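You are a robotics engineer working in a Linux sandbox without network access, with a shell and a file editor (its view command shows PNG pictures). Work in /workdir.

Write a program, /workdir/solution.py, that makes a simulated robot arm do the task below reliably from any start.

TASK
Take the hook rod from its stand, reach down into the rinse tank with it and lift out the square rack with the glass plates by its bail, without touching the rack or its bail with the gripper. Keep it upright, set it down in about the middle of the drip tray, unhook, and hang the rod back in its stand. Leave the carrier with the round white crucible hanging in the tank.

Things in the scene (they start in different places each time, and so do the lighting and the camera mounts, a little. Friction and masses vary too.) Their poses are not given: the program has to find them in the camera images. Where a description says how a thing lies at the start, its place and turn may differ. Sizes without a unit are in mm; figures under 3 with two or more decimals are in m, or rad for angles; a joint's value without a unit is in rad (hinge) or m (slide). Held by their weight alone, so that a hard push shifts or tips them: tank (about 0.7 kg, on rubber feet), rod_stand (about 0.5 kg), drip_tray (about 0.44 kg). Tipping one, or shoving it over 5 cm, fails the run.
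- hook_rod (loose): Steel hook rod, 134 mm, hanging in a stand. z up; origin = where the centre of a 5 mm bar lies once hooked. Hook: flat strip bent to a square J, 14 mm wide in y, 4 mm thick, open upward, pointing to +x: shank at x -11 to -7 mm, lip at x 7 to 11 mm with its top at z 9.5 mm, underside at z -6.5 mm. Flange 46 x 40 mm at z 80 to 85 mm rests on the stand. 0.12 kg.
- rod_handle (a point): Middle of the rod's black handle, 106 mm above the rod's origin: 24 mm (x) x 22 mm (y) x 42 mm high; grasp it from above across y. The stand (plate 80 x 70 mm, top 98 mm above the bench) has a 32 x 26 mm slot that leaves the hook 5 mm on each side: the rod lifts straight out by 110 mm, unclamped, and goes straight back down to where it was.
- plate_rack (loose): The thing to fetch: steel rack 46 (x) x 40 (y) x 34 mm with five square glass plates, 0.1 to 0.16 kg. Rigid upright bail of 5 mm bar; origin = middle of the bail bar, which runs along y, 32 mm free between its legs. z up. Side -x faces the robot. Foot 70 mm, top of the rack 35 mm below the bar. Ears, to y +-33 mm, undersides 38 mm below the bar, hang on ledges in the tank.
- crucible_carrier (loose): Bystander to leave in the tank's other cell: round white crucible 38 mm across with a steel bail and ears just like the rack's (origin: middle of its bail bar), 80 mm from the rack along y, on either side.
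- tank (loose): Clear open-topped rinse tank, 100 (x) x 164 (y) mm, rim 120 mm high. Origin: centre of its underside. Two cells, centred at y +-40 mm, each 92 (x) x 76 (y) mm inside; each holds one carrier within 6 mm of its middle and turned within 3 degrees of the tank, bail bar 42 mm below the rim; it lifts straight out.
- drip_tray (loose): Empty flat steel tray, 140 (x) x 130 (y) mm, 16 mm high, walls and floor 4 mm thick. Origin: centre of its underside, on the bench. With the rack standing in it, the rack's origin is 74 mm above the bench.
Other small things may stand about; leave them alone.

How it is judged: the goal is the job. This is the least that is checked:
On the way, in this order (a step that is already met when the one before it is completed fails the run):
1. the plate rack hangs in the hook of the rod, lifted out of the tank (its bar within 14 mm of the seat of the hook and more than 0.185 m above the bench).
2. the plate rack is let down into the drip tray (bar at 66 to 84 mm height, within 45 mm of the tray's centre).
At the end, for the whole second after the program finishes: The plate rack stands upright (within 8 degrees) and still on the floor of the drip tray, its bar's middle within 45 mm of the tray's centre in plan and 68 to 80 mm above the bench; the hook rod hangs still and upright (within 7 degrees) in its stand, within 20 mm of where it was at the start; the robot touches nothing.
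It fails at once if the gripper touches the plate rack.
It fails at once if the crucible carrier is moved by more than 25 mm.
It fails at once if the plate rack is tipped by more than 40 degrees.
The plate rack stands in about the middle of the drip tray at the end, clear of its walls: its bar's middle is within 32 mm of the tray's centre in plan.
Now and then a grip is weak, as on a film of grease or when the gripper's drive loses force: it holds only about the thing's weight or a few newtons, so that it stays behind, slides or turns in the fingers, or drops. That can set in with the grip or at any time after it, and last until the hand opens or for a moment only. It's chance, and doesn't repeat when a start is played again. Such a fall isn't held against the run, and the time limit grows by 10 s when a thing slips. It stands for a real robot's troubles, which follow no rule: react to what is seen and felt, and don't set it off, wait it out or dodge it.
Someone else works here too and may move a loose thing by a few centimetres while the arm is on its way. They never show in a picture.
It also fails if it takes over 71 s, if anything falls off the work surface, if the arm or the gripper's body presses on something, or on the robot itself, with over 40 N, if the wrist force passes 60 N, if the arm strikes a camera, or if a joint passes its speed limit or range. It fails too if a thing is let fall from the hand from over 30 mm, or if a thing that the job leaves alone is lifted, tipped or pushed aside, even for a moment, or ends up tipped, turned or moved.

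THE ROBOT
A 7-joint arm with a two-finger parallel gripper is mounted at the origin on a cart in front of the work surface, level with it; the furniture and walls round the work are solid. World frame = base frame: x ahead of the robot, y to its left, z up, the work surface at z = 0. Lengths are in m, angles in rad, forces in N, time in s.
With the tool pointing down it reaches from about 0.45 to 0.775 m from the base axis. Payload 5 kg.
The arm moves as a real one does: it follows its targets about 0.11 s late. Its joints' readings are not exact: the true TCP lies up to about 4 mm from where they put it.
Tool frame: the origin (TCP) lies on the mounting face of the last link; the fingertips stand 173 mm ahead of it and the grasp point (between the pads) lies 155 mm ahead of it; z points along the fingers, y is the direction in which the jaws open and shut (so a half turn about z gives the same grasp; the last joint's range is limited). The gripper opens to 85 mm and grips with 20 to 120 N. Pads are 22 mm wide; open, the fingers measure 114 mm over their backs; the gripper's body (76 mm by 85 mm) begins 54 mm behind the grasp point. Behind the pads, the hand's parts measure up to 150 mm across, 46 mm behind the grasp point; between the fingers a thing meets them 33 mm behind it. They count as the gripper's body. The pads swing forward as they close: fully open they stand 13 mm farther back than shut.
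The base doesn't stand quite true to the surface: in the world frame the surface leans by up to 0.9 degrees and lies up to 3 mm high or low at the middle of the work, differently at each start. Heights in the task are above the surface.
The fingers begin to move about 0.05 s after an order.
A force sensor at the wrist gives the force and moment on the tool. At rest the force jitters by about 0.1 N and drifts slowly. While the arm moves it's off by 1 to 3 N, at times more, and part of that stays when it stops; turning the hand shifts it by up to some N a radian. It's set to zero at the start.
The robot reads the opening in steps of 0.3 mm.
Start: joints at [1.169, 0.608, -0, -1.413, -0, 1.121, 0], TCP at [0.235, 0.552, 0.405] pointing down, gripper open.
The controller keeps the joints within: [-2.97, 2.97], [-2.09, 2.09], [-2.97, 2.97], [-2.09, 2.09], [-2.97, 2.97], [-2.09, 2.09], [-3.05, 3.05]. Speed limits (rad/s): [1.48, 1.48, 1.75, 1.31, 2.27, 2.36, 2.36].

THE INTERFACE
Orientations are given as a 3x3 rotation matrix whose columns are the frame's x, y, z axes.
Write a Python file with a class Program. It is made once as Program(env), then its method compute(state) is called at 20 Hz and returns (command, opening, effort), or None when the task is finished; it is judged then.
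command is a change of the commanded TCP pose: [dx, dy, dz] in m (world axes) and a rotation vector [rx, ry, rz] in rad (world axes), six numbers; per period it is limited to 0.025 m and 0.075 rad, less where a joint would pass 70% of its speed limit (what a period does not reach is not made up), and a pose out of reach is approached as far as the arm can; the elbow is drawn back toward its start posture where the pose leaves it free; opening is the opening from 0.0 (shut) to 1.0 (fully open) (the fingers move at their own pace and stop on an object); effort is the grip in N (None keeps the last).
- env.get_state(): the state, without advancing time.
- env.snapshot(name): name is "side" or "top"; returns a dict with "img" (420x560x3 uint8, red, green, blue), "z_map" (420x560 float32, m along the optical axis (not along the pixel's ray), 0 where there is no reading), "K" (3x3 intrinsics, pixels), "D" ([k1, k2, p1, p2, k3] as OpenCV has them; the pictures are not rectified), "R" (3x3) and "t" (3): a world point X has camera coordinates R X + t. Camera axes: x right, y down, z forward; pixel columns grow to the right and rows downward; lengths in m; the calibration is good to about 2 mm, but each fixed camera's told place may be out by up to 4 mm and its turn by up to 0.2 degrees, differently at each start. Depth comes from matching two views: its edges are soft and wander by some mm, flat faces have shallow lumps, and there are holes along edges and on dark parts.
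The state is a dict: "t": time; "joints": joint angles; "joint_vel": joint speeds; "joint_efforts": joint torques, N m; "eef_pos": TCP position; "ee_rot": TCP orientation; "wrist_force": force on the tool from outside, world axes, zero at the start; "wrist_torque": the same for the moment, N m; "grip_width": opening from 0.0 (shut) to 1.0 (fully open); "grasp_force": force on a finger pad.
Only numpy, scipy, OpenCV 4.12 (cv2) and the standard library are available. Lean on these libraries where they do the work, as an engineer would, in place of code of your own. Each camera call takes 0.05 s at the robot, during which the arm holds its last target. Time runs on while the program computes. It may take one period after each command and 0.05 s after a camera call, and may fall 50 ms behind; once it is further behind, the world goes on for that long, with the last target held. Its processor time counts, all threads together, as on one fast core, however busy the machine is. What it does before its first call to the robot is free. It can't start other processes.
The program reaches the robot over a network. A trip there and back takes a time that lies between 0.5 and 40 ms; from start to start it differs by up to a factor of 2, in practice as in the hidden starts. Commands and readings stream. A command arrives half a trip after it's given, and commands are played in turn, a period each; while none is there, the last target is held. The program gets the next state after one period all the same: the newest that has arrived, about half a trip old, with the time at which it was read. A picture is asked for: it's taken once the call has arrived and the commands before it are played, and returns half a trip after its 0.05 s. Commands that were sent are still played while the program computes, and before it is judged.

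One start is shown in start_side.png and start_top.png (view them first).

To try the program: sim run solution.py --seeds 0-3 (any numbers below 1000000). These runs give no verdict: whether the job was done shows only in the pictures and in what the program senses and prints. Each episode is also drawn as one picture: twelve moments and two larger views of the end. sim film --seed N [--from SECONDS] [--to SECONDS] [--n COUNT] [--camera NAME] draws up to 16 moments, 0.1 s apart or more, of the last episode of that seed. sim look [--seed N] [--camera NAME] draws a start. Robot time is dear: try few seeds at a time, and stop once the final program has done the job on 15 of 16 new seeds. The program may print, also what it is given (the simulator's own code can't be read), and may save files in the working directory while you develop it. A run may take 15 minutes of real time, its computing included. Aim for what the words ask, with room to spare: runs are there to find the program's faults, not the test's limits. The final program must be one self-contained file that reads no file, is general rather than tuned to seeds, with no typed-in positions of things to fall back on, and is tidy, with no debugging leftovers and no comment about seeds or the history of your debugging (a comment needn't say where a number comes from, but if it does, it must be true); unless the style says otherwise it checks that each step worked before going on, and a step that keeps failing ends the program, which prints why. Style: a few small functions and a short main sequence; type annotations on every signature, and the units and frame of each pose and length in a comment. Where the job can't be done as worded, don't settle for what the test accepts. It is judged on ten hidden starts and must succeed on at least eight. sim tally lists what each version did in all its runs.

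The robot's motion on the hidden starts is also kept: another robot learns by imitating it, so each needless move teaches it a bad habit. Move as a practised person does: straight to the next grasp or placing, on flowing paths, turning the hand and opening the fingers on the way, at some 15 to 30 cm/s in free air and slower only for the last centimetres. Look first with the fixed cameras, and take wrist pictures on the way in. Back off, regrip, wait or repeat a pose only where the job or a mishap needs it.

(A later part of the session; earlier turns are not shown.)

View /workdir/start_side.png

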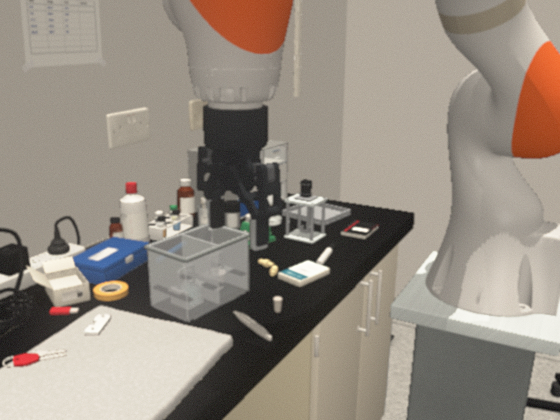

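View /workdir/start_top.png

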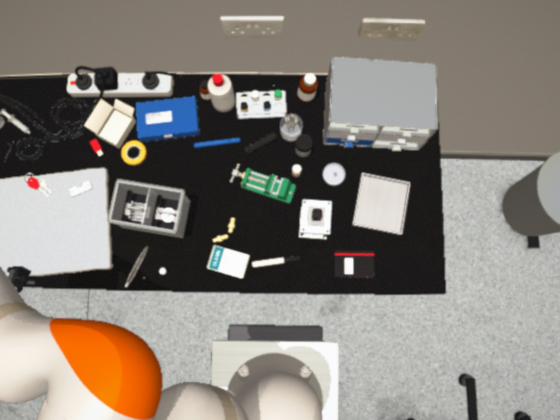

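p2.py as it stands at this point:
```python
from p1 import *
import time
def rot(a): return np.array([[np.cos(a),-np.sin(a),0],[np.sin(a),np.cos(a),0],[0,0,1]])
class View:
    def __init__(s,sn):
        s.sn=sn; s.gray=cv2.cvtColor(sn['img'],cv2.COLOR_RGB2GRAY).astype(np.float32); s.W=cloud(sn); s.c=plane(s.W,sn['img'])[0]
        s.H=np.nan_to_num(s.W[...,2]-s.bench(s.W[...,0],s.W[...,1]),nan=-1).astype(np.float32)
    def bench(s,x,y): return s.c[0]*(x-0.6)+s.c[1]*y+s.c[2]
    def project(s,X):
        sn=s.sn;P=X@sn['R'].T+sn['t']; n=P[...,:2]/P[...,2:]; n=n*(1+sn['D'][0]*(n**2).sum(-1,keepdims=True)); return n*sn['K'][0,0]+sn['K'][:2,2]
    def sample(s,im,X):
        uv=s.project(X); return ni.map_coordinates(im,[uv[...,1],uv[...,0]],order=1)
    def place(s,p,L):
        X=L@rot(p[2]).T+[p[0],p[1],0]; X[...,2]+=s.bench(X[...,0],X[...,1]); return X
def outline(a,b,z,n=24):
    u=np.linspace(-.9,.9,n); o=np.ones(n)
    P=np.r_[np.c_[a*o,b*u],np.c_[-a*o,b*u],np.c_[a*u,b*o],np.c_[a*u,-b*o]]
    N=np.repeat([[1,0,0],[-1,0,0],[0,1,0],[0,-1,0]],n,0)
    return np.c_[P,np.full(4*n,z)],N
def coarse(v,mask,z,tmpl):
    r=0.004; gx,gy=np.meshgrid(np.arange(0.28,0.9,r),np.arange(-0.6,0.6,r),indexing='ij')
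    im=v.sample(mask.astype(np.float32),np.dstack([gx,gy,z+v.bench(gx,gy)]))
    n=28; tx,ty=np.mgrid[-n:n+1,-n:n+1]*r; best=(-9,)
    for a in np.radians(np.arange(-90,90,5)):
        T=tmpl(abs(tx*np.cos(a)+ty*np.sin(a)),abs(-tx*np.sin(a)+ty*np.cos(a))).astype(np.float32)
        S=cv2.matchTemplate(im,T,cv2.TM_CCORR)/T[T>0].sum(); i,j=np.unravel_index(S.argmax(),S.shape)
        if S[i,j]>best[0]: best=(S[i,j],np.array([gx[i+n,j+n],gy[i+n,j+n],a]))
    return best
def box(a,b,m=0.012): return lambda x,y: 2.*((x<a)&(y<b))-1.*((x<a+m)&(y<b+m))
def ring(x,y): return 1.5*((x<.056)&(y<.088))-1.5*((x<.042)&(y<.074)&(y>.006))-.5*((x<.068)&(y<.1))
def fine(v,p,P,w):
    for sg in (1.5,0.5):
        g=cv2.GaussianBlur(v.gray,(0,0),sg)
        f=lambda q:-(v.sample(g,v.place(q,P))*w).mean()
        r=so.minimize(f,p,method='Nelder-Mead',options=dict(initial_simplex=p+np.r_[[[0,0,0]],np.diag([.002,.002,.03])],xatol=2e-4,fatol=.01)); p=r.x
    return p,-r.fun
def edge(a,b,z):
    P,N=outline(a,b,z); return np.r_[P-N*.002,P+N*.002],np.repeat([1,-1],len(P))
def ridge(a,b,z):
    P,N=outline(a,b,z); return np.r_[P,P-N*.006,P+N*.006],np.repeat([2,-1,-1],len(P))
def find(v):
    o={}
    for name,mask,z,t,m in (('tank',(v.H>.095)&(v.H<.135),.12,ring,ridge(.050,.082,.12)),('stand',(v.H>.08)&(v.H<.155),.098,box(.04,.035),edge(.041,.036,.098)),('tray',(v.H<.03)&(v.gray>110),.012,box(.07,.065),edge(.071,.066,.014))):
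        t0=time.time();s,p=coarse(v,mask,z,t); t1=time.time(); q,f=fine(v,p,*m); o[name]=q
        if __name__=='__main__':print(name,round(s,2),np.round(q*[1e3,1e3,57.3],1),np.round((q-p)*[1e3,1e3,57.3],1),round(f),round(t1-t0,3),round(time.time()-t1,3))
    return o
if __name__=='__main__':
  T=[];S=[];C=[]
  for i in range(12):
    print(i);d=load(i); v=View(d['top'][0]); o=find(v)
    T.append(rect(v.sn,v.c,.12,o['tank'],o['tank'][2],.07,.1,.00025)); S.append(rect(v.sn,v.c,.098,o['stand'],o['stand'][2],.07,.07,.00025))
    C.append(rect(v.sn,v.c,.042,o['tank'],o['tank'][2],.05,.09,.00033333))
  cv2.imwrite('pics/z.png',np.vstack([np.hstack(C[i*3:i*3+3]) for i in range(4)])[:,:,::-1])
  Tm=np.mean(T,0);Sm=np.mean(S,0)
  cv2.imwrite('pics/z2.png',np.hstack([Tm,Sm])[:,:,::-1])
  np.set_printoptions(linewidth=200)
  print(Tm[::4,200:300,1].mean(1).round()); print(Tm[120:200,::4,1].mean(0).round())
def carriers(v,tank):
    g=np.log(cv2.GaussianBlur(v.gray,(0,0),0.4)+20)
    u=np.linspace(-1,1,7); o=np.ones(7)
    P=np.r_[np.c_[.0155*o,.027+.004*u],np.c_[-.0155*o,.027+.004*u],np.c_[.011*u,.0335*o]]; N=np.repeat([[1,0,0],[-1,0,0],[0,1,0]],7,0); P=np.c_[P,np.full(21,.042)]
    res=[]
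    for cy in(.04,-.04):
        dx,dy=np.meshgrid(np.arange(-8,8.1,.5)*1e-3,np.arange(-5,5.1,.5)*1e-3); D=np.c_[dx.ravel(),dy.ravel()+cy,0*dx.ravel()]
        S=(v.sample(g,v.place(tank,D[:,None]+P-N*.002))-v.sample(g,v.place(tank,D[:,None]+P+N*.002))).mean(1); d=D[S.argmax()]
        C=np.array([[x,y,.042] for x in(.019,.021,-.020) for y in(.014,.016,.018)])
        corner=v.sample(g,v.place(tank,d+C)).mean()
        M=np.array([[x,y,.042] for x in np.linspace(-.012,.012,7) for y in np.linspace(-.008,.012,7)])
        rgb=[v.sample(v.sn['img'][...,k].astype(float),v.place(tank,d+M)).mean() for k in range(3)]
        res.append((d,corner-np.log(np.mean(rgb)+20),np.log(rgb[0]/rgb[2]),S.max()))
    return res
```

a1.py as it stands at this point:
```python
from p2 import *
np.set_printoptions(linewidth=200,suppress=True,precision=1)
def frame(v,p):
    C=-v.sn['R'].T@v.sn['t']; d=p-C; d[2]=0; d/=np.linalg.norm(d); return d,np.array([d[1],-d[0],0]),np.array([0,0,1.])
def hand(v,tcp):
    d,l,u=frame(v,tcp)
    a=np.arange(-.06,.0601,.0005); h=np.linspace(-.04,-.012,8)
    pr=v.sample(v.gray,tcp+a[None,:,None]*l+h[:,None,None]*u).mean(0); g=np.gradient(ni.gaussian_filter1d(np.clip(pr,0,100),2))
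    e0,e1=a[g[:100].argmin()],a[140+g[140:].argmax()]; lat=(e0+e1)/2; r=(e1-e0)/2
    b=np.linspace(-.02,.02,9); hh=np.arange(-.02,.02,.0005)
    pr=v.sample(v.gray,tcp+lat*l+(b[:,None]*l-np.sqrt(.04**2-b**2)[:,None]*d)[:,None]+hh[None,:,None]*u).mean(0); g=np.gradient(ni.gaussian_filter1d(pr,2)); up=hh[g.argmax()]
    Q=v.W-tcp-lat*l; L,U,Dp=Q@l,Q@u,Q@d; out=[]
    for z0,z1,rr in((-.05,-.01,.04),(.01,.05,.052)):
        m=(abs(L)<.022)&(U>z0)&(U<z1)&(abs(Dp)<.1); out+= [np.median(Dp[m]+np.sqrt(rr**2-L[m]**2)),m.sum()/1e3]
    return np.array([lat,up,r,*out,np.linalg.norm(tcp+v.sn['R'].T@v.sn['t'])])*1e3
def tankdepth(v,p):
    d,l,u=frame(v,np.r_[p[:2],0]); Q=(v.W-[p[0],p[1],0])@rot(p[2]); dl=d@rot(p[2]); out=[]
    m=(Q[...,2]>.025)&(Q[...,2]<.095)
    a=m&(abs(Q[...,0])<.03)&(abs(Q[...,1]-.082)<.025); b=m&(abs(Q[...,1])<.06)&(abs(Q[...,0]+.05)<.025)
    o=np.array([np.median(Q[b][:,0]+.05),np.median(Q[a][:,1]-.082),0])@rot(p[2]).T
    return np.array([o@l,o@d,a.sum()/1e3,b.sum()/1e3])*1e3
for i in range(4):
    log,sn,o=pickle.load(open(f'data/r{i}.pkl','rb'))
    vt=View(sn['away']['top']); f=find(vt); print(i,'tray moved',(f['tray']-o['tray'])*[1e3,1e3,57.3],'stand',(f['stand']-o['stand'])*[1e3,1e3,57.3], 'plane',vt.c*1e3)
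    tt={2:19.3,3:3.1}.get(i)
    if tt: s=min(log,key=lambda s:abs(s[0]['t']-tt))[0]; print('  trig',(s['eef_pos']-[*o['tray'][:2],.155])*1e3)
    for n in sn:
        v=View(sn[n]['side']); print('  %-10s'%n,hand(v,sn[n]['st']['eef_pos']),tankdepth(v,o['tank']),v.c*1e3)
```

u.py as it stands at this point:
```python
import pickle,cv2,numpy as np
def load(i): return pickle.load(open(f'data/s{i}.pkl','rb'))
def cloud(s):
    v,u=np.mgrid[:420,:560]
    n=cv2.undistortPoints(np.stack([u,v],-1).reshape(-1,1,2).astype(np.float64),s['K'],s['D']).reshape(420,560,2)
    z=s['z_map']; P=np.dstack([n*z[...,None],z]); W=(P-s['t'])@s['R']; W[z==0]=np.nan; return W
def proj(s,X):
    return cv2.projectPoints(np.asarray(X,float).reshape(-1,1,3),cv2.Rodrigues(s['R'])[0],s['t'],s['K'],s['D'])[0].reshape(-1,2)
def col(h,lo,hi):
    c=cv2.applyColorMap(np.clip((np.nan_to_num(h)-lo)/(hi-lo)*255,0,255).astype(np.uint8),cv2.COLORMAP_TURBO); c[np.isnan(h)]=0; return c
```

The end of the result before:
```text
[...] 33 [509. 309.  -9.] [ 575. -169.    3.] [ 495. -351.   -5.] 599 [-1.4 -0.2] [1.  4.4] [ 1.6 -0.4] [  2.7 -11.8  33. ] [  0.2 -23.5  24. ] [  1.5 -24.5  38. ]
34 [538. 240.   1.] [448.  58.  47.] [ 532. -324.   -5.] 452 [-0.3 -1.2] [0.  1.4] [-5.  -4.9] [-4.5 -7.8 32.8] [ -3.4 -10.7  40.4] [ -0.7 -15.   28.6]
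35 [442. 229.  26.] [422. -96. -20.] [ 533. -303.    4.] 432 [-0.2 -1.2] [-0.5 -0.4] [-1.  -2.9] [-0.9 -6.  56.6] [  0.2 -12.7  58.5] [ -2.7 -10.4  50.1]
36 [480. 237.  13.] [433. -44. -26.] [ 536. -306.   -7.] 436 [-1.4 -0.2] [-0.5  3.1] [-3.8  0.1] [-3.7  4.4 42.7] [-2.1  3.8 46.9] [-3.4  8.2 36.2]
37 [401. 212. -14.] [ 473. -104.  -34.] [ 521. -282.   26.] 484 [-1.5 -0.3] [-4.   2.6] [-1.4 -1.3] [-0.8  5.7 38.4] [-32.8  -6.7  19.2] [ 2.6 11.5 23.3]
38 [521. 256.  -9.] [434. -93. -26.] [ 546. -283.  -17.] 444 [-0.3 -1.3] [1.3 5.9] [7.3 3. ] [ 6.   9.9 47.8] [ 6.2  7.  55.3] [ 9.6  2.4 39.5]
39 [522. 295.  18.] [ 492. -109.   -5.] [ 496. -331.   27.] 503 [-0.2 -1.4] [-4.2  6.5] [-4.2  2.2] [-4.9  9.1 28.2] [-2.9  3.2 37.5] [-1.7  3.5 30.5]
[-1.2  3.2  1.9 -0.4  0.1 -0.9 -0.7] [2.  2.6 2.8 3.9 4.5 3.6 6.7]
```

```bash
cd /workdir; python3 - <<'E'
from u import *
S=[16,21,22,26,33,37,30,11]
A=[cv2.resize(load(i)['side'][0]['img'][150:300,200:420],None,fx=2,fy=2,interpolation=cv2.INTER_CUBIC) for i in S]
B=[load(i)['top'][0]['img'][90:310,40:480] for i in S]
cv2.imwrite('pics/z.png',np.vstack([np.hstack(A[:4]),np.hstack(B[:4]),np.hstack(A[4:]),np.hstack(B[4:])])[:,:,::-1])
E
```

View /workdir/pics/z.png

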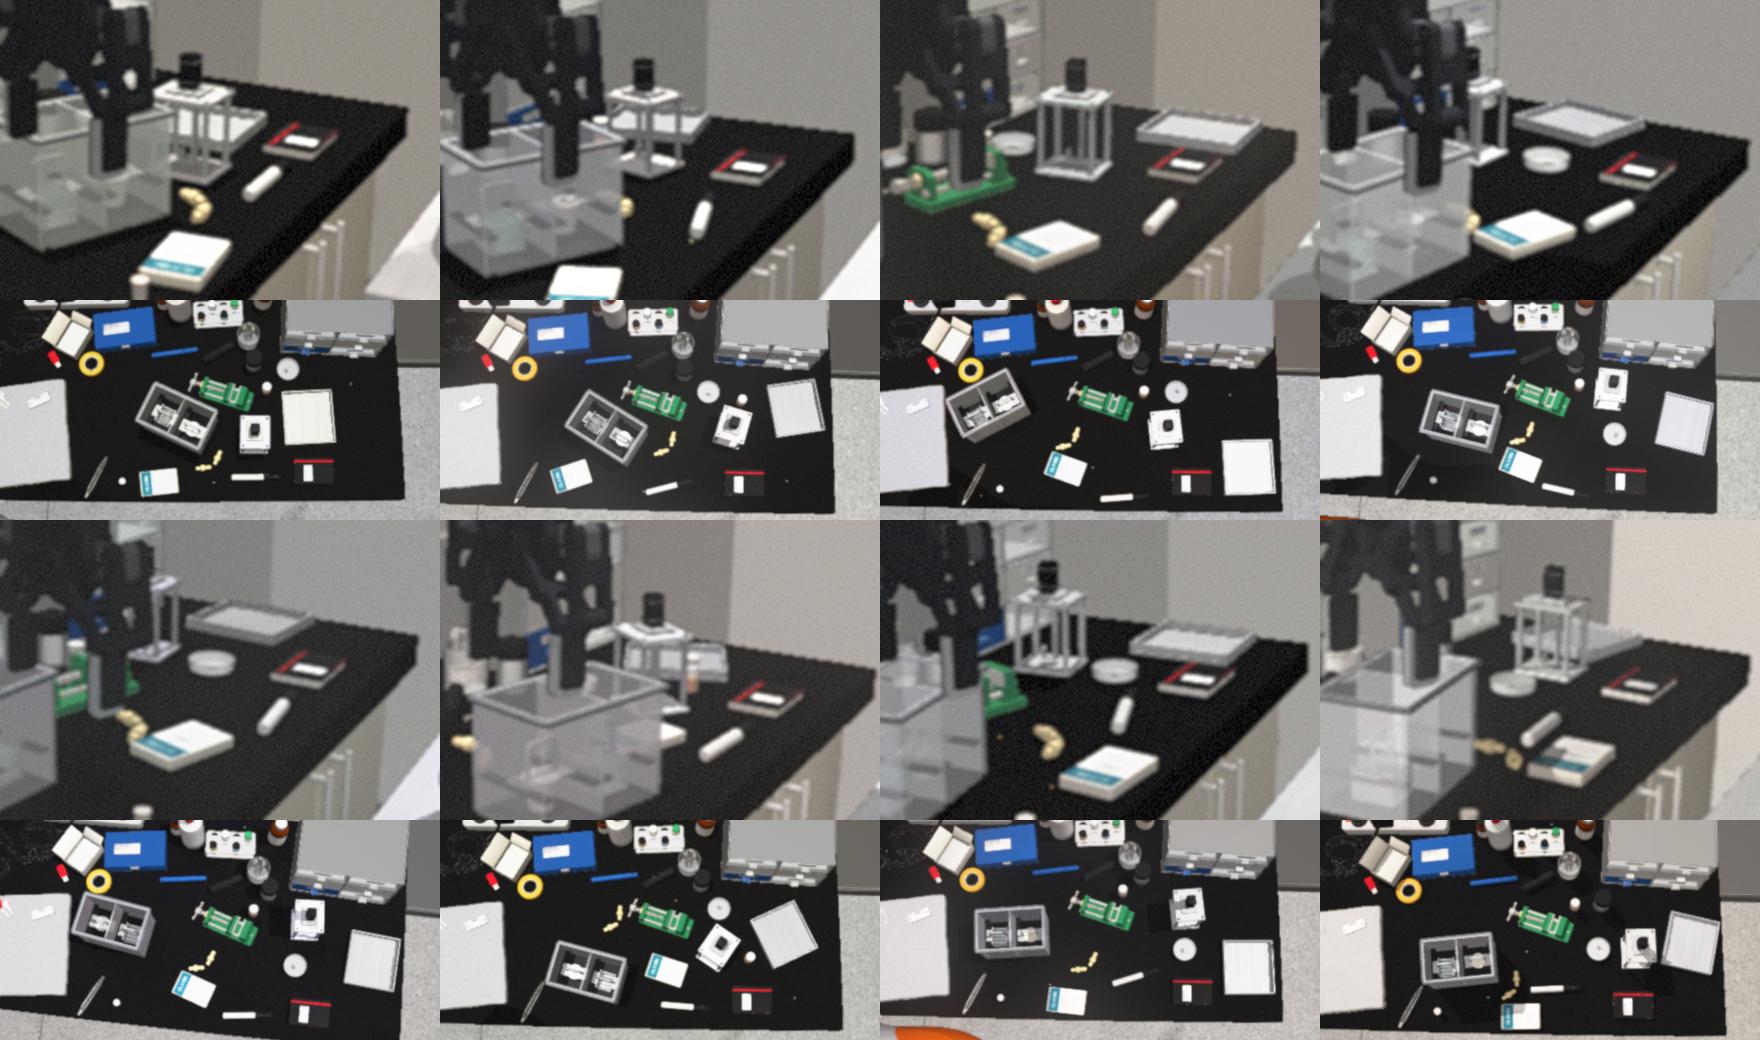

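```bash
cd /workdir; cat > solution.py <<'E'
"""Fetch the plate rack from the rinse tank with the hook rod, stand it in the drip tray, hang the rod back.

Units are m, rad, N and s. World frame = robot base. Heights ("z above the bench") follow the bench's lean.
  Spot: [x, y, yaw] of a thing on the bench, in the world frame as the top camera has it.
  Pose: [x, y, z, yaw] of the hook's seat (the rod's origin) in the world frame, rod upright.
The top camera finds the things. The arm hides whatever it works on from that camera, so the side camera
ties the hand to the things and makes the last checks.
"""
from __future__ import annotations

from collections import deque
from dataclasses import dataclass
from typing import Any, Callable, Generator

import cv2
import numpy as np
from scipy import ndimage, optimize, spatial

Array = np.ndarray
Steps = Generator[Array, None, Any]  # yields one change of Pose per period
Leg = tuple[Array, float]            # (Pose to go to, speed in m/s)

PERIOD = 0.05
UP = np.array([0.0, 0.0, 1.0])

# Rod and hand, m along the rod.
HANDLE_FOOT = 0.085                  # seat to the lower end of the handle
SEAT_TO_TCP = 0.106 + 0.007 + 0.155  # gripped 7 mm above the handle's middle, fingertips clear of the flange
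COLLAR_RADIUS = 0.037                # the hand's black collar, just below the TCP
STROKE, OPEN = 0.085, 0.052          # full opening; opening used round the handle
GRIP = 40.0                          # N

# Heights of the hook's seat above the bench, m.
IN_STAND, OVER_HANDLE, OVER_STAND = 0.018, 0.070, 0.128
BAR_IN_TANK, OVER_TANK, CRUISE, CARRY = 0.078, 0.142, 0.165, 0.235
BAR_IN_TRAY = 0.074
UNDER_BAR = 0.020                    # the hook passes this far below the bar, midway to the rack's top

FAST, BRISK, SLOW = 0.28, 0.15, 0.06  # m/s
TURN_RATE = 1.0                       # rad/s
BUMP = 7.0                            # N of unexpected force that stops a move
TRIES = 3


class Failed(Exception):
    """The job cannot go on; the message says why."""


class Mishap(Exception):
    """A step went wrong in a way that may be put right."""


def turn(yaw: float) -> Array:
    """Rotation matrix about the vertical."""
    c, s = np.cos(yaw), np.sin(yaw)
    return np.array([[c, -s, 0.0], [s, c, 0.0], [0.0, 0.0, 1.0]])


def grid(*axes: Array) -> Array:
    """All combinations of the values along each axis, as an array (..., number of axes)."""
    return np.stack(np.meshgrid(*axes, indexing="ij"), -1)


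def span(half: float, step: float) -> Array:
    """Values from -half to half."""
    return np.arange(-half, half + step / 2, step)


# ---------------------------------------------------------------- pictures

class View:
    """One picture with its calibration."""

    def __init__(self, shot: dict) -> None:
        self.rgb, self.depth = shot["img"], shot["z_map"]
        self.K, self.D, self.R, self.t = shot["K"], shot["D"], shot["R"], shot["t"]
        self.gray = cv2.GaussianBlur(cv2.cvtColor(self.rgb, cv2.COLOR_RGB2GRAY).astype(np.float32), (0, 0), 0.5)
        self.eye = -self.R.T @ self.t  # camera position, world

    def project(self, points: Array) -> Array:
        """Pixels (..., 2) of world points (..., 3). Written out: cv2.projectPoints is slowed by its Jacobian."""
        camera = points @ self.R.T + self.t
        x, y = camera[..., 0] / camera[..., 2], camera[..., 1] / camera[..., 2]
        k1, k2, p1, p2, k3 = self.D
        r2 = x * x + y * y
        radial = 1 + r2 * (k1 + r2 * (k2 + r2 * k3))
        u = x * radial + 2 * p1 * x * y + p2 * (r2 + 2 * x * x)
        v = y * radial + 2 * p2 * x * y + p1 * (r2 + 2 * y * y)
        return np.stack([u * self.K[0, 0] + self.K[0, 2], v * self.K[1, 1] + self.K[1, 2]], -1)

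    def at(self, image: Array, points: Array, order: int = 1) -> Array:
        """Values of an image where the world points (..., 3) appear."""
        return pick(image, self.project(points), order)

    def clearance(self, points: Array) -> Array:
        """How far behind each world point the seen surface lies (negative: it hides the point; nan: no reading)."""
        depth = self.at(self.depth, points, order=0)
        return np.where(depth > 0, depth - (points @ self.R[2] + self.t[2]), np.nan)

    def cloud(self) -> Array:
        """World point of every pixel (rows, columns, 3), nan without a reading."""
        pixels = grid(*(np.arange(n, dtype=np.float32) for n in self.depth.shape))[..., ::-1]
        rays = cv2.undistortPoints(pixels.reshape(-1, 1, 2), self.K, self.D).reshape(pixels.shape)
        depth = np.where(self.depth > 0, self.depth, np.nan)[..., None]
        return (np.dstack([rays * depth, depth]) - self.t) @ self.R

    def axes(self, point: Array) -> tuple[Array, Array]:
        """Level unit vectors (world) at a point: to the right in the picture, and away from the camera."""
        away = np.append(point[:2] - self.eye[:2], 0.0)
        away /= np.linalg.norm(away)
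        return np.cross(away, UP), away


def pick(image: Array, pixels: Array, order: int = 1) -> Array:
    """Interpolated values of an image at pixels (..., 2)."""
    return ndimage.map_coordinates(image, [pixels[..., 1], pixels[..., 0]], order=order, mode="nearest")


class Bench:
    """The work surface, fitted to the dark, low pixels of the top picture."""

    def __init__(self, top: View) -> None:
        cloud = top.cloud()
        bare = (np.abs(cloud[..., 2]) < 0.025) & (cv2.dilate(top.gray, np.ones((7, 7))) < 70)
        points = cloud[bare & (np.hypot(cloud[..., 0], cloud[..., 1]) < 0.85) & (cloud[..., 0] > 0.35)]
        if len(points) < 1000:
            raise Failed("the bench is not in view")
        self.middle = np.median(points[:, :2], axis=0)
        terms = np.c_[points[:, :2] - self.middle, np.ones(len(points))]
        keep = np.ones(len(points), bool)
        for _ in range(3):
            fit = np.linalg.lstsq(terms[keep], points[keep, 2], rcond=None)[0]
            miss = points[:, 2] - terms @ fit
            keep = np.abs(miss) < 2.5 * miss[keep].std()
        self.slope, self.seen_level = fit[:2], fit[2]  # the level is less sure than the nominal z = 0

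    def lean(self, points: Array) -> Array:
        """World z of the surface under points (..., 2 or more)."""
        return (points[..., :2] - self.middle) @ self.slope

    def place(self, spot: Array, local: Array) -> Array:
        """World points of points (..., 3) given in the frame of a thing that stands at spot."""
        points = local @ turn(spot[2]).T + [spot[0], spot[1], 0.0]
        return points + self.lean(points)[..., None] * UP


# ---------------------------------------------------------------- finding things from above

@dataclass(frozen=True)
class Shape:
    """A thing's bounding box in its own frame, and how its top shows from above."""
    name: str
    half_x: float
    half_y: float
    height: float
    band: tuple[float, float]  # heights above the bench that the depth picture gives for its top
    hollow: bool = False       # only a rim is at that height


TANK = Shape("tank", 0.050, 0.082, 0.120, (0.095, 0.135), hollow=True)
STAND = Shape("rod stand", 0.040, 0.035, 0.098, (0.080, 0.160))
TRAY = Shape("drip tray", 0.070, 0.065, 0.016, (-0.020, 0.030))


def outline(shape: Shape, grow: float) -> Array:
    """Points (own frame) along the four upper edges, moved outward by grow."""
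    along, ends = np.linspace(-0.9, 0.9, 24), np.array([-1.0, 1.0])
    z = np.array([shape.height])
    return np.r_[grid(ends * (shape.half_x + grow), along * shape.half_y, z).reshape(-1, 3),
                 grid(along * shape.half_x, ends * (shape.half_y + grow), z).reshape(-1, 3)]


def rough_spot(top: View, bench: Bench, shape: Shape, heights: Array) -> Array:
    """Spot where the shape's plan best matches the pixels at its height, to a few mm and degrees."""
    cell = 0.004
    mask = (heights > shape.band[0]) & (heights < shape.band[1])
    if shape is TRAY:
        mask &= top.gray > 90
    plan = bench.place(np.zeros(3), grid(np.arange(0.22, 0.9, cell), span(0.62, cell), np.array([shape.height]))[:, :, 0])
    seen = top.at(mask.astype(np.float32), plan)
    patch = grid(span(0.112, cell), span(0.112, cell))
    best, spot = 0.0, None
    for yaw in np.radians(np.arange(-90, 90, 5)):
        outside = (np.abs(patch @ turn(yaw)[:2, :2]) - [shape.half_x, shape.half_y]).max(-1)
        if shape.hollow:
            template = np.select([outside < -0.008, outside < 0.006, outside < 0.018], [-0.3, 1.0, -0.5])
        else:
            template = np.select([outside < 0, outside < 0.012], [1.0, -1.0])
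        match = cv2.matchTemplate(seen, template.astype(np.float32), cv2.TM_CCORR) / (template > 0).sum()
        if match.max() > best:
            row, column = np.add(np.unravel_index(match.argmax(), match.shape), len(patch) // 2)
            best, spot = match.max(), np.append(plan[row, column, :2], yaw)
    if best < 0.25:
        raise Failed(f"the {shape.name} was not found")
    return spot


def fine_spot(top: View, bench: Bench, shape: Shape, start: Array) -> Array:
    """Spot that lays the shape's upper edges on the picture's edges; its x axis points away from the robot."""
    rings, weights = ((-0.006, 0.0, 0.006), (-1, 2, -1)) if shape.hollow else ((-0.001, 0.003), (1, -1))
    points = np.array([outline(shape, grow) for grow in rings])
    images = cv2.GaussianBlur(top.gray, (0, 0), 1.4), top.gray

    def cost(spot: Array, image: Array) -> float:
        return -np.dot(weights, top.at(image, bench.place(spot + np.zeros(3), points) + bench.seen_level * UP).mean(1))

    def descend(spot: Array) -> tuple[float, Array]:
        for image in images:
            simplex = spot + np.r_[np.zeros((1, 3)), np.diag([0.002, 0.002, 0.03])]
            fit = optimize.minimize(cost, spot, (image,), "Nelder-Mead",
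                                    options={"initial_simplex": simplex, "xatol": 2e-4, "fatol": 0.01})
            spot = fit.x
        return fit.fun, spot

    nearly_square = not shape.hollow
    fits = [descend(start + [0, 0, yaw]) for yaw in ((0, np.pi / 2) if nearly_square else (0,))]
    spot = min(fits, key=lambda fit: fit[0])[1]
    return np.append(spot[:2], (spot[2] + np.pi / 2) % np.pi - np.pi / 2)


def find_rack(top: View, bench: Bench, tank: Array) -> Array:
    """[x, y] of the rack's bar in the tank's frame. Both carriers have the same ears; only the rack has corners."""
    image, level = np.log(top.gray + 20), np.array([0.042 + bench.seen_level])

    def shade(centres: Array, xs: Array, ys: Array) -> Array:
        points = centres[:, None] + grid(np.array(xs), np.array(ys), level).reshape(-1, 3)
        return top.at(image, bench.place(tank, points)).mean(1)

    carriers = []
    for cell in (0.040, -0.040):
        centres = grid(span(0.008, 0.0005), cell + span(0.005, 0.0005), np.zeros(1)).reshape(-1, 3)
        side = -np.sign((top.eye[:2] - tank[:2]) @ turn(tank[2])[:2, 1] - cell)  # the ear that no wall hides
        length, width = side * np.linspace(0.023, 0.031, 5), span(0.011, 0.004)
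        ear = (2 * shade(centres, [-0.0135, 0.0135], length) - 2 * shade(centres, [-0.0175, 0.0175], length)
               + shade(centres, width, [side * 0.0315]) - shade(centres, width, [side * 0.0355]))
        centre = centres[[ear.argmax()]]
        corners = shade(centre, [-0.020, 0.019, 0.021], side * np.array([0.014, 0.016, 0.018]))
        carriers.append((float((corners - shade(centre, width, width))[0]), centre[0, :2]))
    crucible, rack = sorted(carriers, key=lambda carrier: carrier[0])
    if rack[0] - crucible[0] < 0.2:
        raise Failed("the rack cannot be told from the crucible")
    return rack[1]


# ---------------------------------------------------------------- measuring from the side

def silhouette_score(view: View, bench: Bench, shape: Shape, spot: Array) -> Callable[[Array], Array]:
    """A function that rates world shifts (n, 3) of a thing by how its silhouette stands out from the dark bench."""
    corners = bench.place(spot, grid(np.array([-1, 1]) * shape.half_x, np.array([-1, 1]) * shape.half_y,
                                     np.array([0, shape.height])).reshape(-1, 3))
    pixels = view.project(corners)
    hull = spatial.ConvexHull(pixels).vertices
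    points, normals = [], []
    for a, b in zip(hull, np.roll(hull, -1)):
        edge = pixels[b] - pixels[a]
        count = max(int(np.linalg.norm(edge) / 2.5), 1)
        points += list(np.linspace(corners[a], corners[b], count + 2)[1:-1])
        normals += [np.array([edge[1], -edge[0]]) / np.linalg.norm(edge)] * count
    points, normals = np.array(points), np.array(normals)
    image = np.log(np.clip(view.gray, 30, 130))

    def score(shifts: Array) -> Array:
        moved = points + shifts[:, None]
        where = view.project(moved)
        hidden = view.clearance(moved) < -0.15
        return np.where(hidden, 0.0, pick(image, where - normals) - pick(image, where + normals)).mean(1)

    return score


def best_shift(score: Callable[[Array], Array], axes: tuple[Array, Array], reach: tuple[float, float]) -> Array:
    """The best rated world shift within reach along two axes, searched coarse to fine."""
    best = np.zeros(3)
    for halves, step in ((reach, 0.004), ((0.004, 0.004), 0.0005)):
        shifts = best + grid(span(halves[0], step), span(halves[1], step)).reshape(-1, 2) @ np.array(axes)
        best = shifts[score(shifts).argmax()]
    return best


def column_offset(side: View, foot: Array, height: float, half_width: float) -> float:
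    """How far to the right of foot (world) a black upright column of about this size is seen."""
    right, _ = side.axes(foot)
    offsets = span(0.016, 0.00025)
    rows = foot + np.linspace(0, height, 10)[:, None, None] * UP + offsets[:, None] * right
    image = np.clip(side.gray, 0, 100)
    contrast = sum(side.at(image, rows + sign * (half_width + 0.003) * right)
                   - side.at(image, rows + sign * (half_width - 0.003) * right) for sign in (-1, 1))
    return float(offsets[contrast.mean(0).argmax()])


def hand_offset(side: View, tcp: Array) -> Array:
    """[right, away] of the hand's collar as seen, from where the joints put it."""
    right, away = side.axes(tcp)
    across = column_offset(side, tcp - 0.040 * UP, 0.028, COLLAR_RADIUS)
    face = grid(span(0.020, 0.002), np.arange(-0.048, -0.008, 0.002)).reshape(-1, 2)
    bulge = np.sqrt(COLLAR_RADIUS ** 2 - face[:, :1] ** 2)
    behind = side.clearance(tcp + (across + face[:, :1]) * right + face[:, 1:] * UP - bulge * away)
    return np.array([across, median_near(behind)])


def tank_range_offset(side: View, bench: Bench, tank: Array, across: float) -> float:
    """How much farther away the tank's walls are seen than its spot says, given that it is seen `across` to the right."""
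    right, away = side.axes(tank)
    facing = -np.sign(away @ turn(tank[2]))
    z = np.linspace(0.030, 0.090, 15)
    walls = (grid(facing[:1] * TANK.half_x, span(0.064, 0.004), z), grid(span(0.032, 0.004), facing[1:2] * TANK.half_y, z))
    wall = walls[np.abs(away @ turn(tank[2]))[:2].argmax()]  # the one seen most squarely
    return median_near(side.clearance(bench.place(tank, wall.reshape(-1, 3)) + across * right))


def median_near(ranges: Array) -> float:
    """Median of the range errors that belong to the expected surface; 0 if there are too few."""
    near = ranges[np.abs(ranges) < 0.03]
    return float(np.median(near)) if len(near) > 20 else 0.0


def handle_foot_offset(side: View, foot: Array) -> float:
    """How far above foot (world) the black of hand and handle is seen to end, at the rod's flange."""
    right, away = side.axes(foot)
    heights = np.arange(0.020, -0.050, -0.0005)
    rows = foot - 0.012 * away + heights[:, None, None] * UP + span(0.008, 0.002)[:, None] * right
    darkest = side.at(side.gray, rows).min(1)
    return float(heights[np.argmax(darkest > 1.9 * np.median(darkest[:20]))])


def hangs_at(side: View, bar: Array) -> bool:
    """Whether the rack's body is seen below the given place of its bar (world)."""
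    right, _ = side.axes(bar)
    body = grid(span(0.016, 0.002), np.arange(-0.068, -0.036, 0.002)).reshape(-1, 2)
    return bool(np.mean(np.abs(side.clearance(bar + body[:, :1] * right + body[:, 1:] * UP)) < 0.06) > 0.2)


class Scene:
    """Where the things are, and how the top camera's frame lies to the hand's."""

    def __init__(self, env: Any, tcp: Array) -> None:
        self.env = env
        top, side = self.view("top"), self.view("side")
        self.bench = Bench(top)
        self.spots: dict[Shape, Array] = {}
        self.side_shift: dict[Shape, Array] = {}  # world shift at which the side camera sees each thing
        self.survey(top, side, TANK, STAND, TRAY)
        self.rack = find_rack(top, self.bench, self.spots[TANK])  # [x, y] in the tank's frame
        self.tank_range = tank_range_offset(side, self.bench, self.spots[TANK], self.across(side, TANK))
        self.hand_ranges: list[float] = []
        self.offset = np.zeros(3)  # world, added to the top camera's places to get the robot's
        self.align(side, tcp, self.spots[TANK], self.across(side, TANK))

    def view(self, camera: str) -> View:
        return View(self.env.snapshot(camera))

    def across(self, side: View, shape: Shape) -> float:
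        """How far to the right of its spot the side camera sees a thing."""
        return float(self.side_shift[shape] @ side.axes(self.spots[shape])[0])

    def survey(self, top: View, side: View, *shapes: Shape) -> None:
        """Find things afresh from above and note how the side camera sees them."""
        cloud = top.cloud()
        heights = cloud[..., 2] - self.bench.lean(cloud) - self.bench.seen_level
        for shape in shapes:
            spot = fine_spot(top, self.bench, shape, rough_spot(top, self.bench, shape, heights))
            self.spots[shape] = spot
            self.side_shift[shape] = best_shift(silhouette_score(side, self.bench, shape, spot), side.axes(spot), (0.016, 0.044))

    def in_view(self, top: View, shape: Shape) -> bool:
        """Whether the arm is clear of the top camera's view of a thing and its surroundings."""
        return not np.any(top.clearance(self.bench.place(self.spots[shape], outline(shape, 0.04))) < -0.25)

    def align(self, side: View, tcp: Array, spot: Array, across: float) -> None:
        """Update the offset from the hand and a thing near it, which the side camera sees `across` to the right."""
        hand = hand_offset(side, tcp)
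        self.hand_ranges.append(hand[1])
        right, away = side.axes(spot)
        self.offset = (across - hand[0]) * right + (self.tank_range - np.mean(self.hand_ranges)) * away

    def moved(self, shape: Shape, side: View, top: View | None = None) -> Array | None:
        """World shift of a thing since it was last placed, or None if it still fits where it was."""
        spot = self.spots[shape]
        from_side = silhouette_score(side, self.bench, shape, spot)
        from_top = silhouette_score(top, self.bench, shape, spot) if top else None

        def score(shifts: Array) -> Array:
            return from_side(shifts + self.side_shift[shape]) + (from_top(shifts) if from_top else 0.0)

        shift, stay = (best_shift(score, side.axes(spot), (reach, reach)) for reach in (0.056, 0.0))
        gain = score(shift[None])[0] - score(stay[None])[0]
        return shift if gain > 0.06 and np.linalg.norm(shift) > 0.008 else None

    def pose(self, spot: Array, z: float, x: float = 0.0, y: float = 0.0) -> Array:
        """Pose for the robot of the point (x, y, z above the bench) in the frame of a spot."""
        return np.append(self.bench.place(spot, np.array([x, y, z])) + self.offset, spot[2])


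# ---------------------------------------------------------------- moving

class Arm:
    """Drives the hook's seat along smooth paths, tool pointing down."""

    def __init__(self, state: dict) -> None:
        self.state = state
        self.length = SEAT_TO_TCP  # seat to TCP; grows when the rod slides in the fingers
        self.pose = self.measured()  # as commanded
        self.opening = STROKE
        self.loaded = False  # the rod should be in the fingers
        self.path: deque[Array] = deque()

    def measured(self) -> Array:
        x_axis = self.state["ee_rot"][:, 0]
        return np.append(self.state["eef_pos"] - self.length * UP, np.arctan2(x_axis[1], x_axis[0]))

    def tcp(self) -> Array:
        return self.pose[:3] + self.length * UP

    def width(self) -> float:
        return self.state["grip_width"] * STROKE

    def plan(self, *legs: Leg, blend: float = 0.5) -> None:
        """Lay a path through the legs' poses, its corners and ends rounded off over `blend` seconds."""
        poses, times = np.array([self.pose] + [pose for pose, _ in legs]), [0.0]
        for step, (_, speed) in zip(np.diff(poses, axis=0), legs):
            times.append(times[-1] + max(np.linalg.norm(step[:3]) / speed, abs(step[3]) / TURN_RATE, 1e-3))
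        window = np.hanning(round(blend / PERIOD) + 1)[1:-1]
        clock = np.arange(2 - len(window), np.ceil(times[-1] / PERIOD) + len(window)) * PERIOD
        self.path = deque(np.transpose([np.convolve(np.interp(clock, times, axis), window / window.sum(), "valid")
                                        for axis in poses.T]))

    def step(self, pose: Array) -> Steps:
        change, self.pose = pose - self.pose, pose
        yield change
        if self.loaded and self.width() < 0.012:
            self.loaded = False
            raise Mishap("the rod slipped from the fingers")

    def follow(self, until: Callable[[], bool] = lambda: False) -> Steps:
        """Follow the laid path; on an unexpected force give way at once and raise Mishap."""
        rest = self.state["wrist_force"]
        while self.path and not until():
            yield from self.step(self.path.popleft())
            if np.linalg.norm(self.state["wrist_force"] - rest) > BUMP:
                yield from self.step(self.measured())
                raise Mishap("the hand met resistance")

    def move(self, *legs: Leg, blend: float = 0.5) -> Steps:
        self.plan(*legs, blend=blend)
        yield from self.follow()

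    def hold(self, seconds: float) -> Steps:
        for _ in range(round(seconds / PERIOD)):
            yield from self.step(self.pose)

    def fingers(self, opening: float) -> Steps:
        """Open or shut and wait until the fingers are there or grip something."""
        self.opening, self.loaded = opening, False
        for _ in range(round(1.0 / PERIOD)):
            yield from self.step(self.pose)
            gripping = opening == 0 and self.state["grasp_force"] > 0.7 * GRIP
            if gripping or abs(self.width() - opening) < 0.010:
                return


# ---------------------------------------------------------------- the job

class Program:
    def __init__(self, env: Any) -> None:
        self.env = env
        self.arm = Arm(env.get_state())
        self.steps = self.job()

    def compute(self, state: dict) -> tuple[Array, float, float] | None:
        self.arm.state = state
        try:
            change = next(self.steps)
        except StopIteration:
            return None
        except (Failed, Mishap) as trouble:
            print(f"Stopped: {trouble}")
            return None
        return np.r_[change[:3], 0.0, 0.0, change[3]], self.arm.opening / STROKE, GRIP

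    def job(self) -> Steps:
        self.scene = Scene(self.env, self.arm.tcp())
        yield from self.take_rod()
        yield from self.hook_rack()
        yield from self.set_rack_down()
        yield from self.hang_rod()

    def look(self) -> Steps:
        yield from self.arm.hold(0.1)
        return self.scene.view("side")

    def slide(self, side: View) -> float:
        arm = self.arm
        right, _ = side.axes(arm.pose)
        return handle_foot_offset(side, arm.pose[:3] + HANDLE_FOOT * UP + hand_offset(side, arm.tcp())[0] * right)

    def take_rod(self) -> Steps:
        arm, scene = self.arm, self.scene
        arm.opening = OPEN
        stand = scene.spots[STAND]
        yield from arm.move((scene.pose(stand, OVER_HANDLE + 0.03), FAST), (scene.pose(stand, OVER_HANDLE), BRISK), blend=0.7)
        side = yield from self.look()
        print("stand moved", scene.moved(STAND, side), scene.offset)
        across = column_offset(side, scene.bench.place(stand, (IN_STAND + HANDLE_FOOT + 0.004) * UP), 0.030, 0.014)
        scene.align(side, arm.tcp(), stand, across)
        print("offset", scene.offset, across, scene.across(side, STAND))
        self.home = scene.pose(stand, IN_STAND)
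        yield from arm.move((self.home + [0, 0, 0.03, 0], BRISK), (self.home, SLOW), blend=0.4)
        yield from arm.fingers(0.0)
        arm.loaded = True
        print("slide", self.slide(scene.view("side")), arm.width())

    def hook_rack(self) -> Steps:
        arm, scene = self.arm, self.scene
        tank, (x, y) = scene.spots[TANK], scene.rack
        behind = (x - 0.0135 - 0.035) / 2
        yield from arm.move((self.home + [0, 0, CRUISE - IN_STAND, 0], BRISK), (scene.pose(tank, CRUISE, behind, y), FAST),
                            (scene.pose(tank, OVER_TANK, behind, y), BRISK))
        side = yield from self.look()
        top = scene.view("top")
        scene.align(side, arm.tcp(), tank, scene.across(side, TANK))
        print("tank moved", scene.moved(TANK, side), scene.offset, "slide", self.slide(side))
        scene.survey(top, side, *(shape for shape in (TRAY,) if scene.in_view(top, shape)))
        under = BAR_IN_TANK - UNDER_BAR
        tray = np.append(scene.spots[TRAY][:2], tank[2])
        arm.plan((scene.pose(tank, BAR_IN_TANK + 0.03, behind, y), 0.10), (scene.pose(tank, under, behind, y), SLOW),
                 (scene.pose(tank, under, x + 0.0015, y), 0.05), (scene.pose(tank, BAR_IN_TANK + 0.01, x + 0.001, y), 0.05),
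                 (scene.pose(tank, CARRY, x, y), 0.13), (scene.pose(tray, CARRY - 0.03), 0.24),
                 (scene.pose(tray, BAR_IN_TRAY + 0.04), BRISK), (scene.pose(tray, BAR_IN_TRAY + 0.010), SLOW), blend=0.6)
        yield from arm.follow(lambda: arm.pose[2] > 0.205)
        side = scene.view("side")
        print("hangs", hangs_at(side, arm.pose[:3]), "slide", self.slide(side))
        yield from arm.follow()

    def set_rack_down(self) -> Steps:
        arm, scene = self.arm, self.scene
        side = yield from self.look()
        shift = scene.moved(TRAY, side, scene.view("top"))
        print("tray moved", shift, "slide", self.slide(side))
        if shift is not None:
            scene.spots[TRAY][:2] += shift[:2]
        tray = np.append(scene.spots[TRAY][:2], arm.pose[3])
        if shift is not None:
            yield from arm.move((arm.pose + [0, 0, 0.015, 0], SLOW), (scene.pose(tray, BAR_IN_TRAY + 0.025), SLOW))
        under = BAR_IN_TRAY - UNDER_BAR
        yield from arm.move((scene.pose(tray, under), 0.04), (scene.pose(tray, under, -0.027), SLOW),
                            (scene.pose(tray, OVER_STAND + 0.02, -0.027), BRISK), (self.home + [0, 0, OVER_STAND + 0.02 - IN_STAND, 0], FAST),
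                            (self.home + [0, 0, OVER_STAND - IN_STAND, 0], BRISK))

    def hang_rod(self) -> Steps:
        arm, scene = self.arm, self.scene
        side = yield from self.look()
        print("stand moved", scene.moved(STAND, side), "slide", self.slide(side))
        yield from arm.move((self.home + [0, 0, 0.07, 0], SLOW), (self.home + [0, 0, 0.02, 0], BRISK), (self.home + [0, 0, 0.001, 0], SLOW))
        yield from arm.hold(0.1)
        yield from arm.fingers(OPEN)
        yield from arm.move((self.home + [0, 0, 0.06, 0], BRISK))
        yield from arm.hold(0.1)
E
cat > mkdev.py <<'E'
import sys
tail='''

import pickle
np.set_printoptions(precision=4,suppress=True,linewidth=200)
class Rec:
    def __init__(s,env): s.env=env; s.shots=[]
    def get_state(s): return s.env.get_state()
    def snapshot(s,n):
        d=s.env.snapshot(n); s.shots.append((n,s.env.get_state(),d)); return d
Base=Program
class Program(Base):
    def __init__(s,env): s.rec=Rec(env); s.log=[]; super().__init__(s.rec)
    def compute(s,st):
        r=super().compute(st); s.log.append((st,s.arm.pose.copy()))
        if r is None:
            s.rec.snapshot('side'); s.rec.snapshot('top')
            k=int(abs(s.rec.shots[0][2]['t'][0])*1e8); pickle.dump((s.log,s.rec.shots),open(f'data/c{k}.pkl','wb')); print('KEY',k)
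        return r
'''
open('dev.py','w').write(open('solution.py').read()+tail)
E
cat > off.py <<'E'
from u import *
import solution as S,time
np.set_printoptions(precision=1,suppress=True,linewidth=200)
class E:
    def __init__(s,d): s.d=d
    def snapshot(s,n): return s.d[n][0]
R=[]
for i in range(40):
    d=load(i); t=time.time(); sc=S.Scene(E(d),d['st']['eef_pos']); t=time.time()-t; side=sc.view('side'); top=sc.view('top')
    st=sc.spots[S.STAND]; ac=S.column_offset(side, sc.bench.place(st,.107*S.UP), 0.030, 0.014)
    R.append([sc.tank_range,sc.hand_ranges[0],*sc.offset[:2]])
    print(i,*[np.round(v*[1e3,1e3,57.3]) for v in sc.spots.values()],sc.rack*1e3,sc.offset[:2]*1e3,np.array([sc.across(side,k) for k in sc.spots]+[ac])*1e3,[sc.moved(k,side) is not None for k in sc.spots],round(t,2))
print(np.mean(R,0)*1e3,np.std(R,0)*1e3)
E
python3 off.py
```

```text
0 [515. 317.  -2.] [ 466. -128.  -14.] [ 476. -332.  -18.] [  0.  -39.5] [-5.2  1.9] [1.  4.  1.5 2.5] [False, False, False] 0.23
1 [484. 242. -20.] [438. -33. -22.] [ 525. -231.   35.] [ -0.5 -41. ] [-1.3 -5.1] [4.  4.  4.5 3. ] [False, False, False] 0.22
2 [474. 318.  15.] [457.  80.  -8.] [ 468. -325.  -13.] [  0.5 -39. ] [-1.9  3. ] [-4.5 -6.  -6.  -3. ] [False, False, False] 0.21
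3 [547. 231.   1.] [ 453. -117.   -1.] [ 556. -281.   -1.] [ 0.5 40. ] [0.5 1.7] [-3.  -1.5  1.5  1.8] [False, False, False] 0.22
4 [543. 250.   8.] [413. -71. -22.] [ 520. -237.   19.] [ -5. -39.] [0.3 2. ] [-2.5 -5.5 -7.5 -4.7] [False, False, False] 0.21
5 [480. 286.  14.] [447. -87.  23.] [ 534. -347.   -5.] [  4.5 -38.5] [-1.   2.2] [-0.   0.   1.  -2.7] [False, False, False] 0.21
6 [547. 257. -13.] [467. -97. -13.] [ 505. -290.   -6.] [-2. 42.] [-3.8  3.1] [-0.5  3.   4.   3.8] [False, False, False] 0.21
7 [474. 268. -26.] [439.  -0.  43.] [ 497. -226.  -13.] [  2.  -38.5] [-0.8 -1. ] [-1.   0.5  3.5  3.5] [False, False, False] 0.22
8 [460. 239.  -2.] [449. -32.   3.] [ 507. -308.  -30.] [ 2.5 40.5] [ 0.6 -1.8] [1.5 3.  3.  0.5] [False, False, False] 0.21
9 [527. 247. -24.] [ 466. -109.    0.] [ 511. -288.  -32.] [ 1.5 39. ] [-6.2 -0.5] [1.5 3.  0.5 0.3] [False, False, False] 0.2
10 [485. 236. -16.] [ 444. -114.   33.] [ 503. -282.    4.] [-0.5 42. ] [-3.7  1.4] [-1.  -0.5 -2.5 -5. ] [False, False, False] 0.2
11 [432. 227.   7.] [ 474. -208.    1.] [ 501. -351.  -12.] [-2. 40.] [7.2 0.9] [-11.5 -12.5 -15.  -13.5] [False, False, False] 0.2
12 [488. 273. -17.] [ 494. -118.    3.] [ 492. -320.   -0.] [  5.  -38.5] [-0.1  0.2] [-2.5 -2.5 -4.  -2.7] [False, False, False] 0.19
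13 [543. 268. -29.] [464. -48.   1.] [ 514. -275.   25.] [  4.  -38.5] [-5.1  2.7] [2.5 6.  7.5 2.5] [False, False, False] 0.2
14 [524. 266. -14.] [449. -14.  -7.] [ 505. -296.   14.] [ 1.5 41. ] [ 0.9 -3.2] [-1.  -3.5 -2.5 -5.5] [False, False, False] 0.2
15 [539. 263.   9.] [435. -81.  -0.] [ 515. -337.   -3.] [ 2.  41.5] [ 0.2 -2.3] [1.  3.  2.5 3.5] [False, False, False] 0.21
16 [468. 139. -25.] [431. -50.  -0.] [ 485. -193.    3.] [ 0.5 40.5] [1.6 2.7] [-3.   1.   2.5 -4.5] [False, False, False] 0.21
17 [492. 255.   5.] [473. -74.   2.] [ 486. -342.    5.] [ 3.5 42.5] [ 4.2 -1.4] [-0.5  1.  -0.5  0.5] [False, False, False] 0.2
18 [467. 225. -15.] [465. -58. -17.] [ 492. -291.    7.] [ 0.  40.5] [-1.8 -0.5] [ 0.  -1.5  3.   2.3] [False, False, False] 0.21
19 [463. 209.   1.] [ 463. -138.   -8.] [ 503. -306.   -5.] [ 4.5 42. ] [ 1.7 -3.9] [-3.5  0.  -1.5 -1. ] [False, False, False] 0.21
20 [448. 217.  17.] [442. -94.  -4.] [ 506. -316.  -19.] [-1. 38.] [2.  1.5] [-5.5 -5.  -5.  -2. ] [False, False, False] 0.21
21 [468. 151. -31.] [ 483. -156.  -16.] [ 546. -330.   10.] [ 1.5 40.5] [-3.8 -3.9] [7.  8.5 7.5 6.3] [False, False, False] 0.21
22 [524. 315.  29.] [ 473. -130.    6.] [ 384. -351.    2.] [-1.  41.5] [-2.3  1.2] [ 1.5  1.  -3.   1. ] [False, False, False] 0.21
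23 [552. 232.   9.] [427. -22.   7.] [ 507. -345.   -2.] [  3.5 -41. ] [-1.1  1.4] [-1.  -0.  -3.5 -1.2] [False, False, False] 0.21
24 [437. 224.   6.] [438. -18. -23.] [ 479. -326.  -12.] [  3.5 -37. ] [ 7.9 -7.7] [-2.5 -2.5 -1.  -2. ] [False, False, False] 0.21
25 [503. 310. -15.] [ 460. -136.   17.] [ 507. -346.    4.] [ -5.5 -42. ] [0.2 0.9] [-1.5 -0.5 -0.5 -2.7] [False, False, False] 0.22
26 [461. 220. -11.] [ 568. -146.   -4.] [ 496. -347.  -12.] [ 2.5 40.5] [ 2.6 -6.1] [ 1.  -2.  -3.5 -3.7] [False, False, False] 0.21
27 [461. 251. -22.] [491. -86.   9.] [ 548. -307.   10.] [ -0.5 -37.5] [-0.8  1.1] [2.  7.5 7.5 7.5] [False, False, False] 0.2
28 [566. 263. -16.] [473. -90. -38.] [ 503. -351.    6.] [  0.5 -38. ] [-1.2 -2.1] [-0.5  0.   2.   4. ] [False, False, False] 0.2
29 [497. 312.  12.] [ 473. -204.  -22.] [ 543. -349.    6.] [-3. 40.] [ 4. -4.] [-2.5 -1.  -3.  -3.2] [False, False, False] 0.21
30 [474. 253.   5.] [ 548. -183.    6.] [ 408. -351.    1.] [ 4.5 40.5] [ 5.3 -0.4] [ -9.   -8.5 -10.   -7.5] [False, False, False] 0.22
31 [531. 269. -17.] [ 466. -147.    2.] [ 488. -317.    4.] [  6.5 -38.5] [-5.3 -0.3] [ 6.5  9.   6.5 10.3] [False, False, False] 0.2
32 [436. 241.  16.] [489. -69.  -4.] [ 505. -341.    9.] [ 1.5 42. ] [-1.2 -4.7] [0.5 4.  0.5 4. ] [False, False, False] 0.2
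33 [509. 309.  -9.] [ 575. -169.    3.] [ 495. -351.   -5.] [ -3. -40.] [-1.6 -0.8] [3.  0.5 2.  0.5] [False, False, False] 0.21
34 [538. 240.   1.] [448.  58.  47.] [ 532. -324.   -5.] [ 0. 41.] [1.5 6. ] [-4.5 -4.  -2.  10.8] [False, False, False] 0.22
35 [443. 229.  26.] [422. -96. -20.] [ 532. -303.    4.] [-4.5 40.5] [ 1.1 -0.3] [-1.   0.  -2.5  0.5] [False, False, False] 0.22
36 [480. 237.  13.] [434. -44. -26.] [ 535. -305.   -7.] [ -4.  -39.5] [3.  1.8] [-4.  -2.5 -3.  -3. ] [False, False, False] 0.21
37 [401. 212. -14.] [ 473. -104.  -34.] [ 521. -281.   26.] [ -1.5 -41. ] [-3.2 -0.5] [-1.   2.   2.5  0.5] [False, False, False] 0.21
38 [521. 256.  -9.] [434. -93. -26.] [ 545. -283.  -17.] [ 4.5 38.5] [-4. -3.] [6.  6.5 9.  8.8] [False, False, False] 0.21
39 [522. 295.  18.] [ 492. -109.   -5.] [ 495. -330.   27.] [ 2.5 41.5] [-0.7  0.8] [-4.5 -2.  -3.  -5. ] [False, False, False] 0.21
[ 0.2  0.  -0.3 -0.4] [5.  2.7 3.2 2.8]
```

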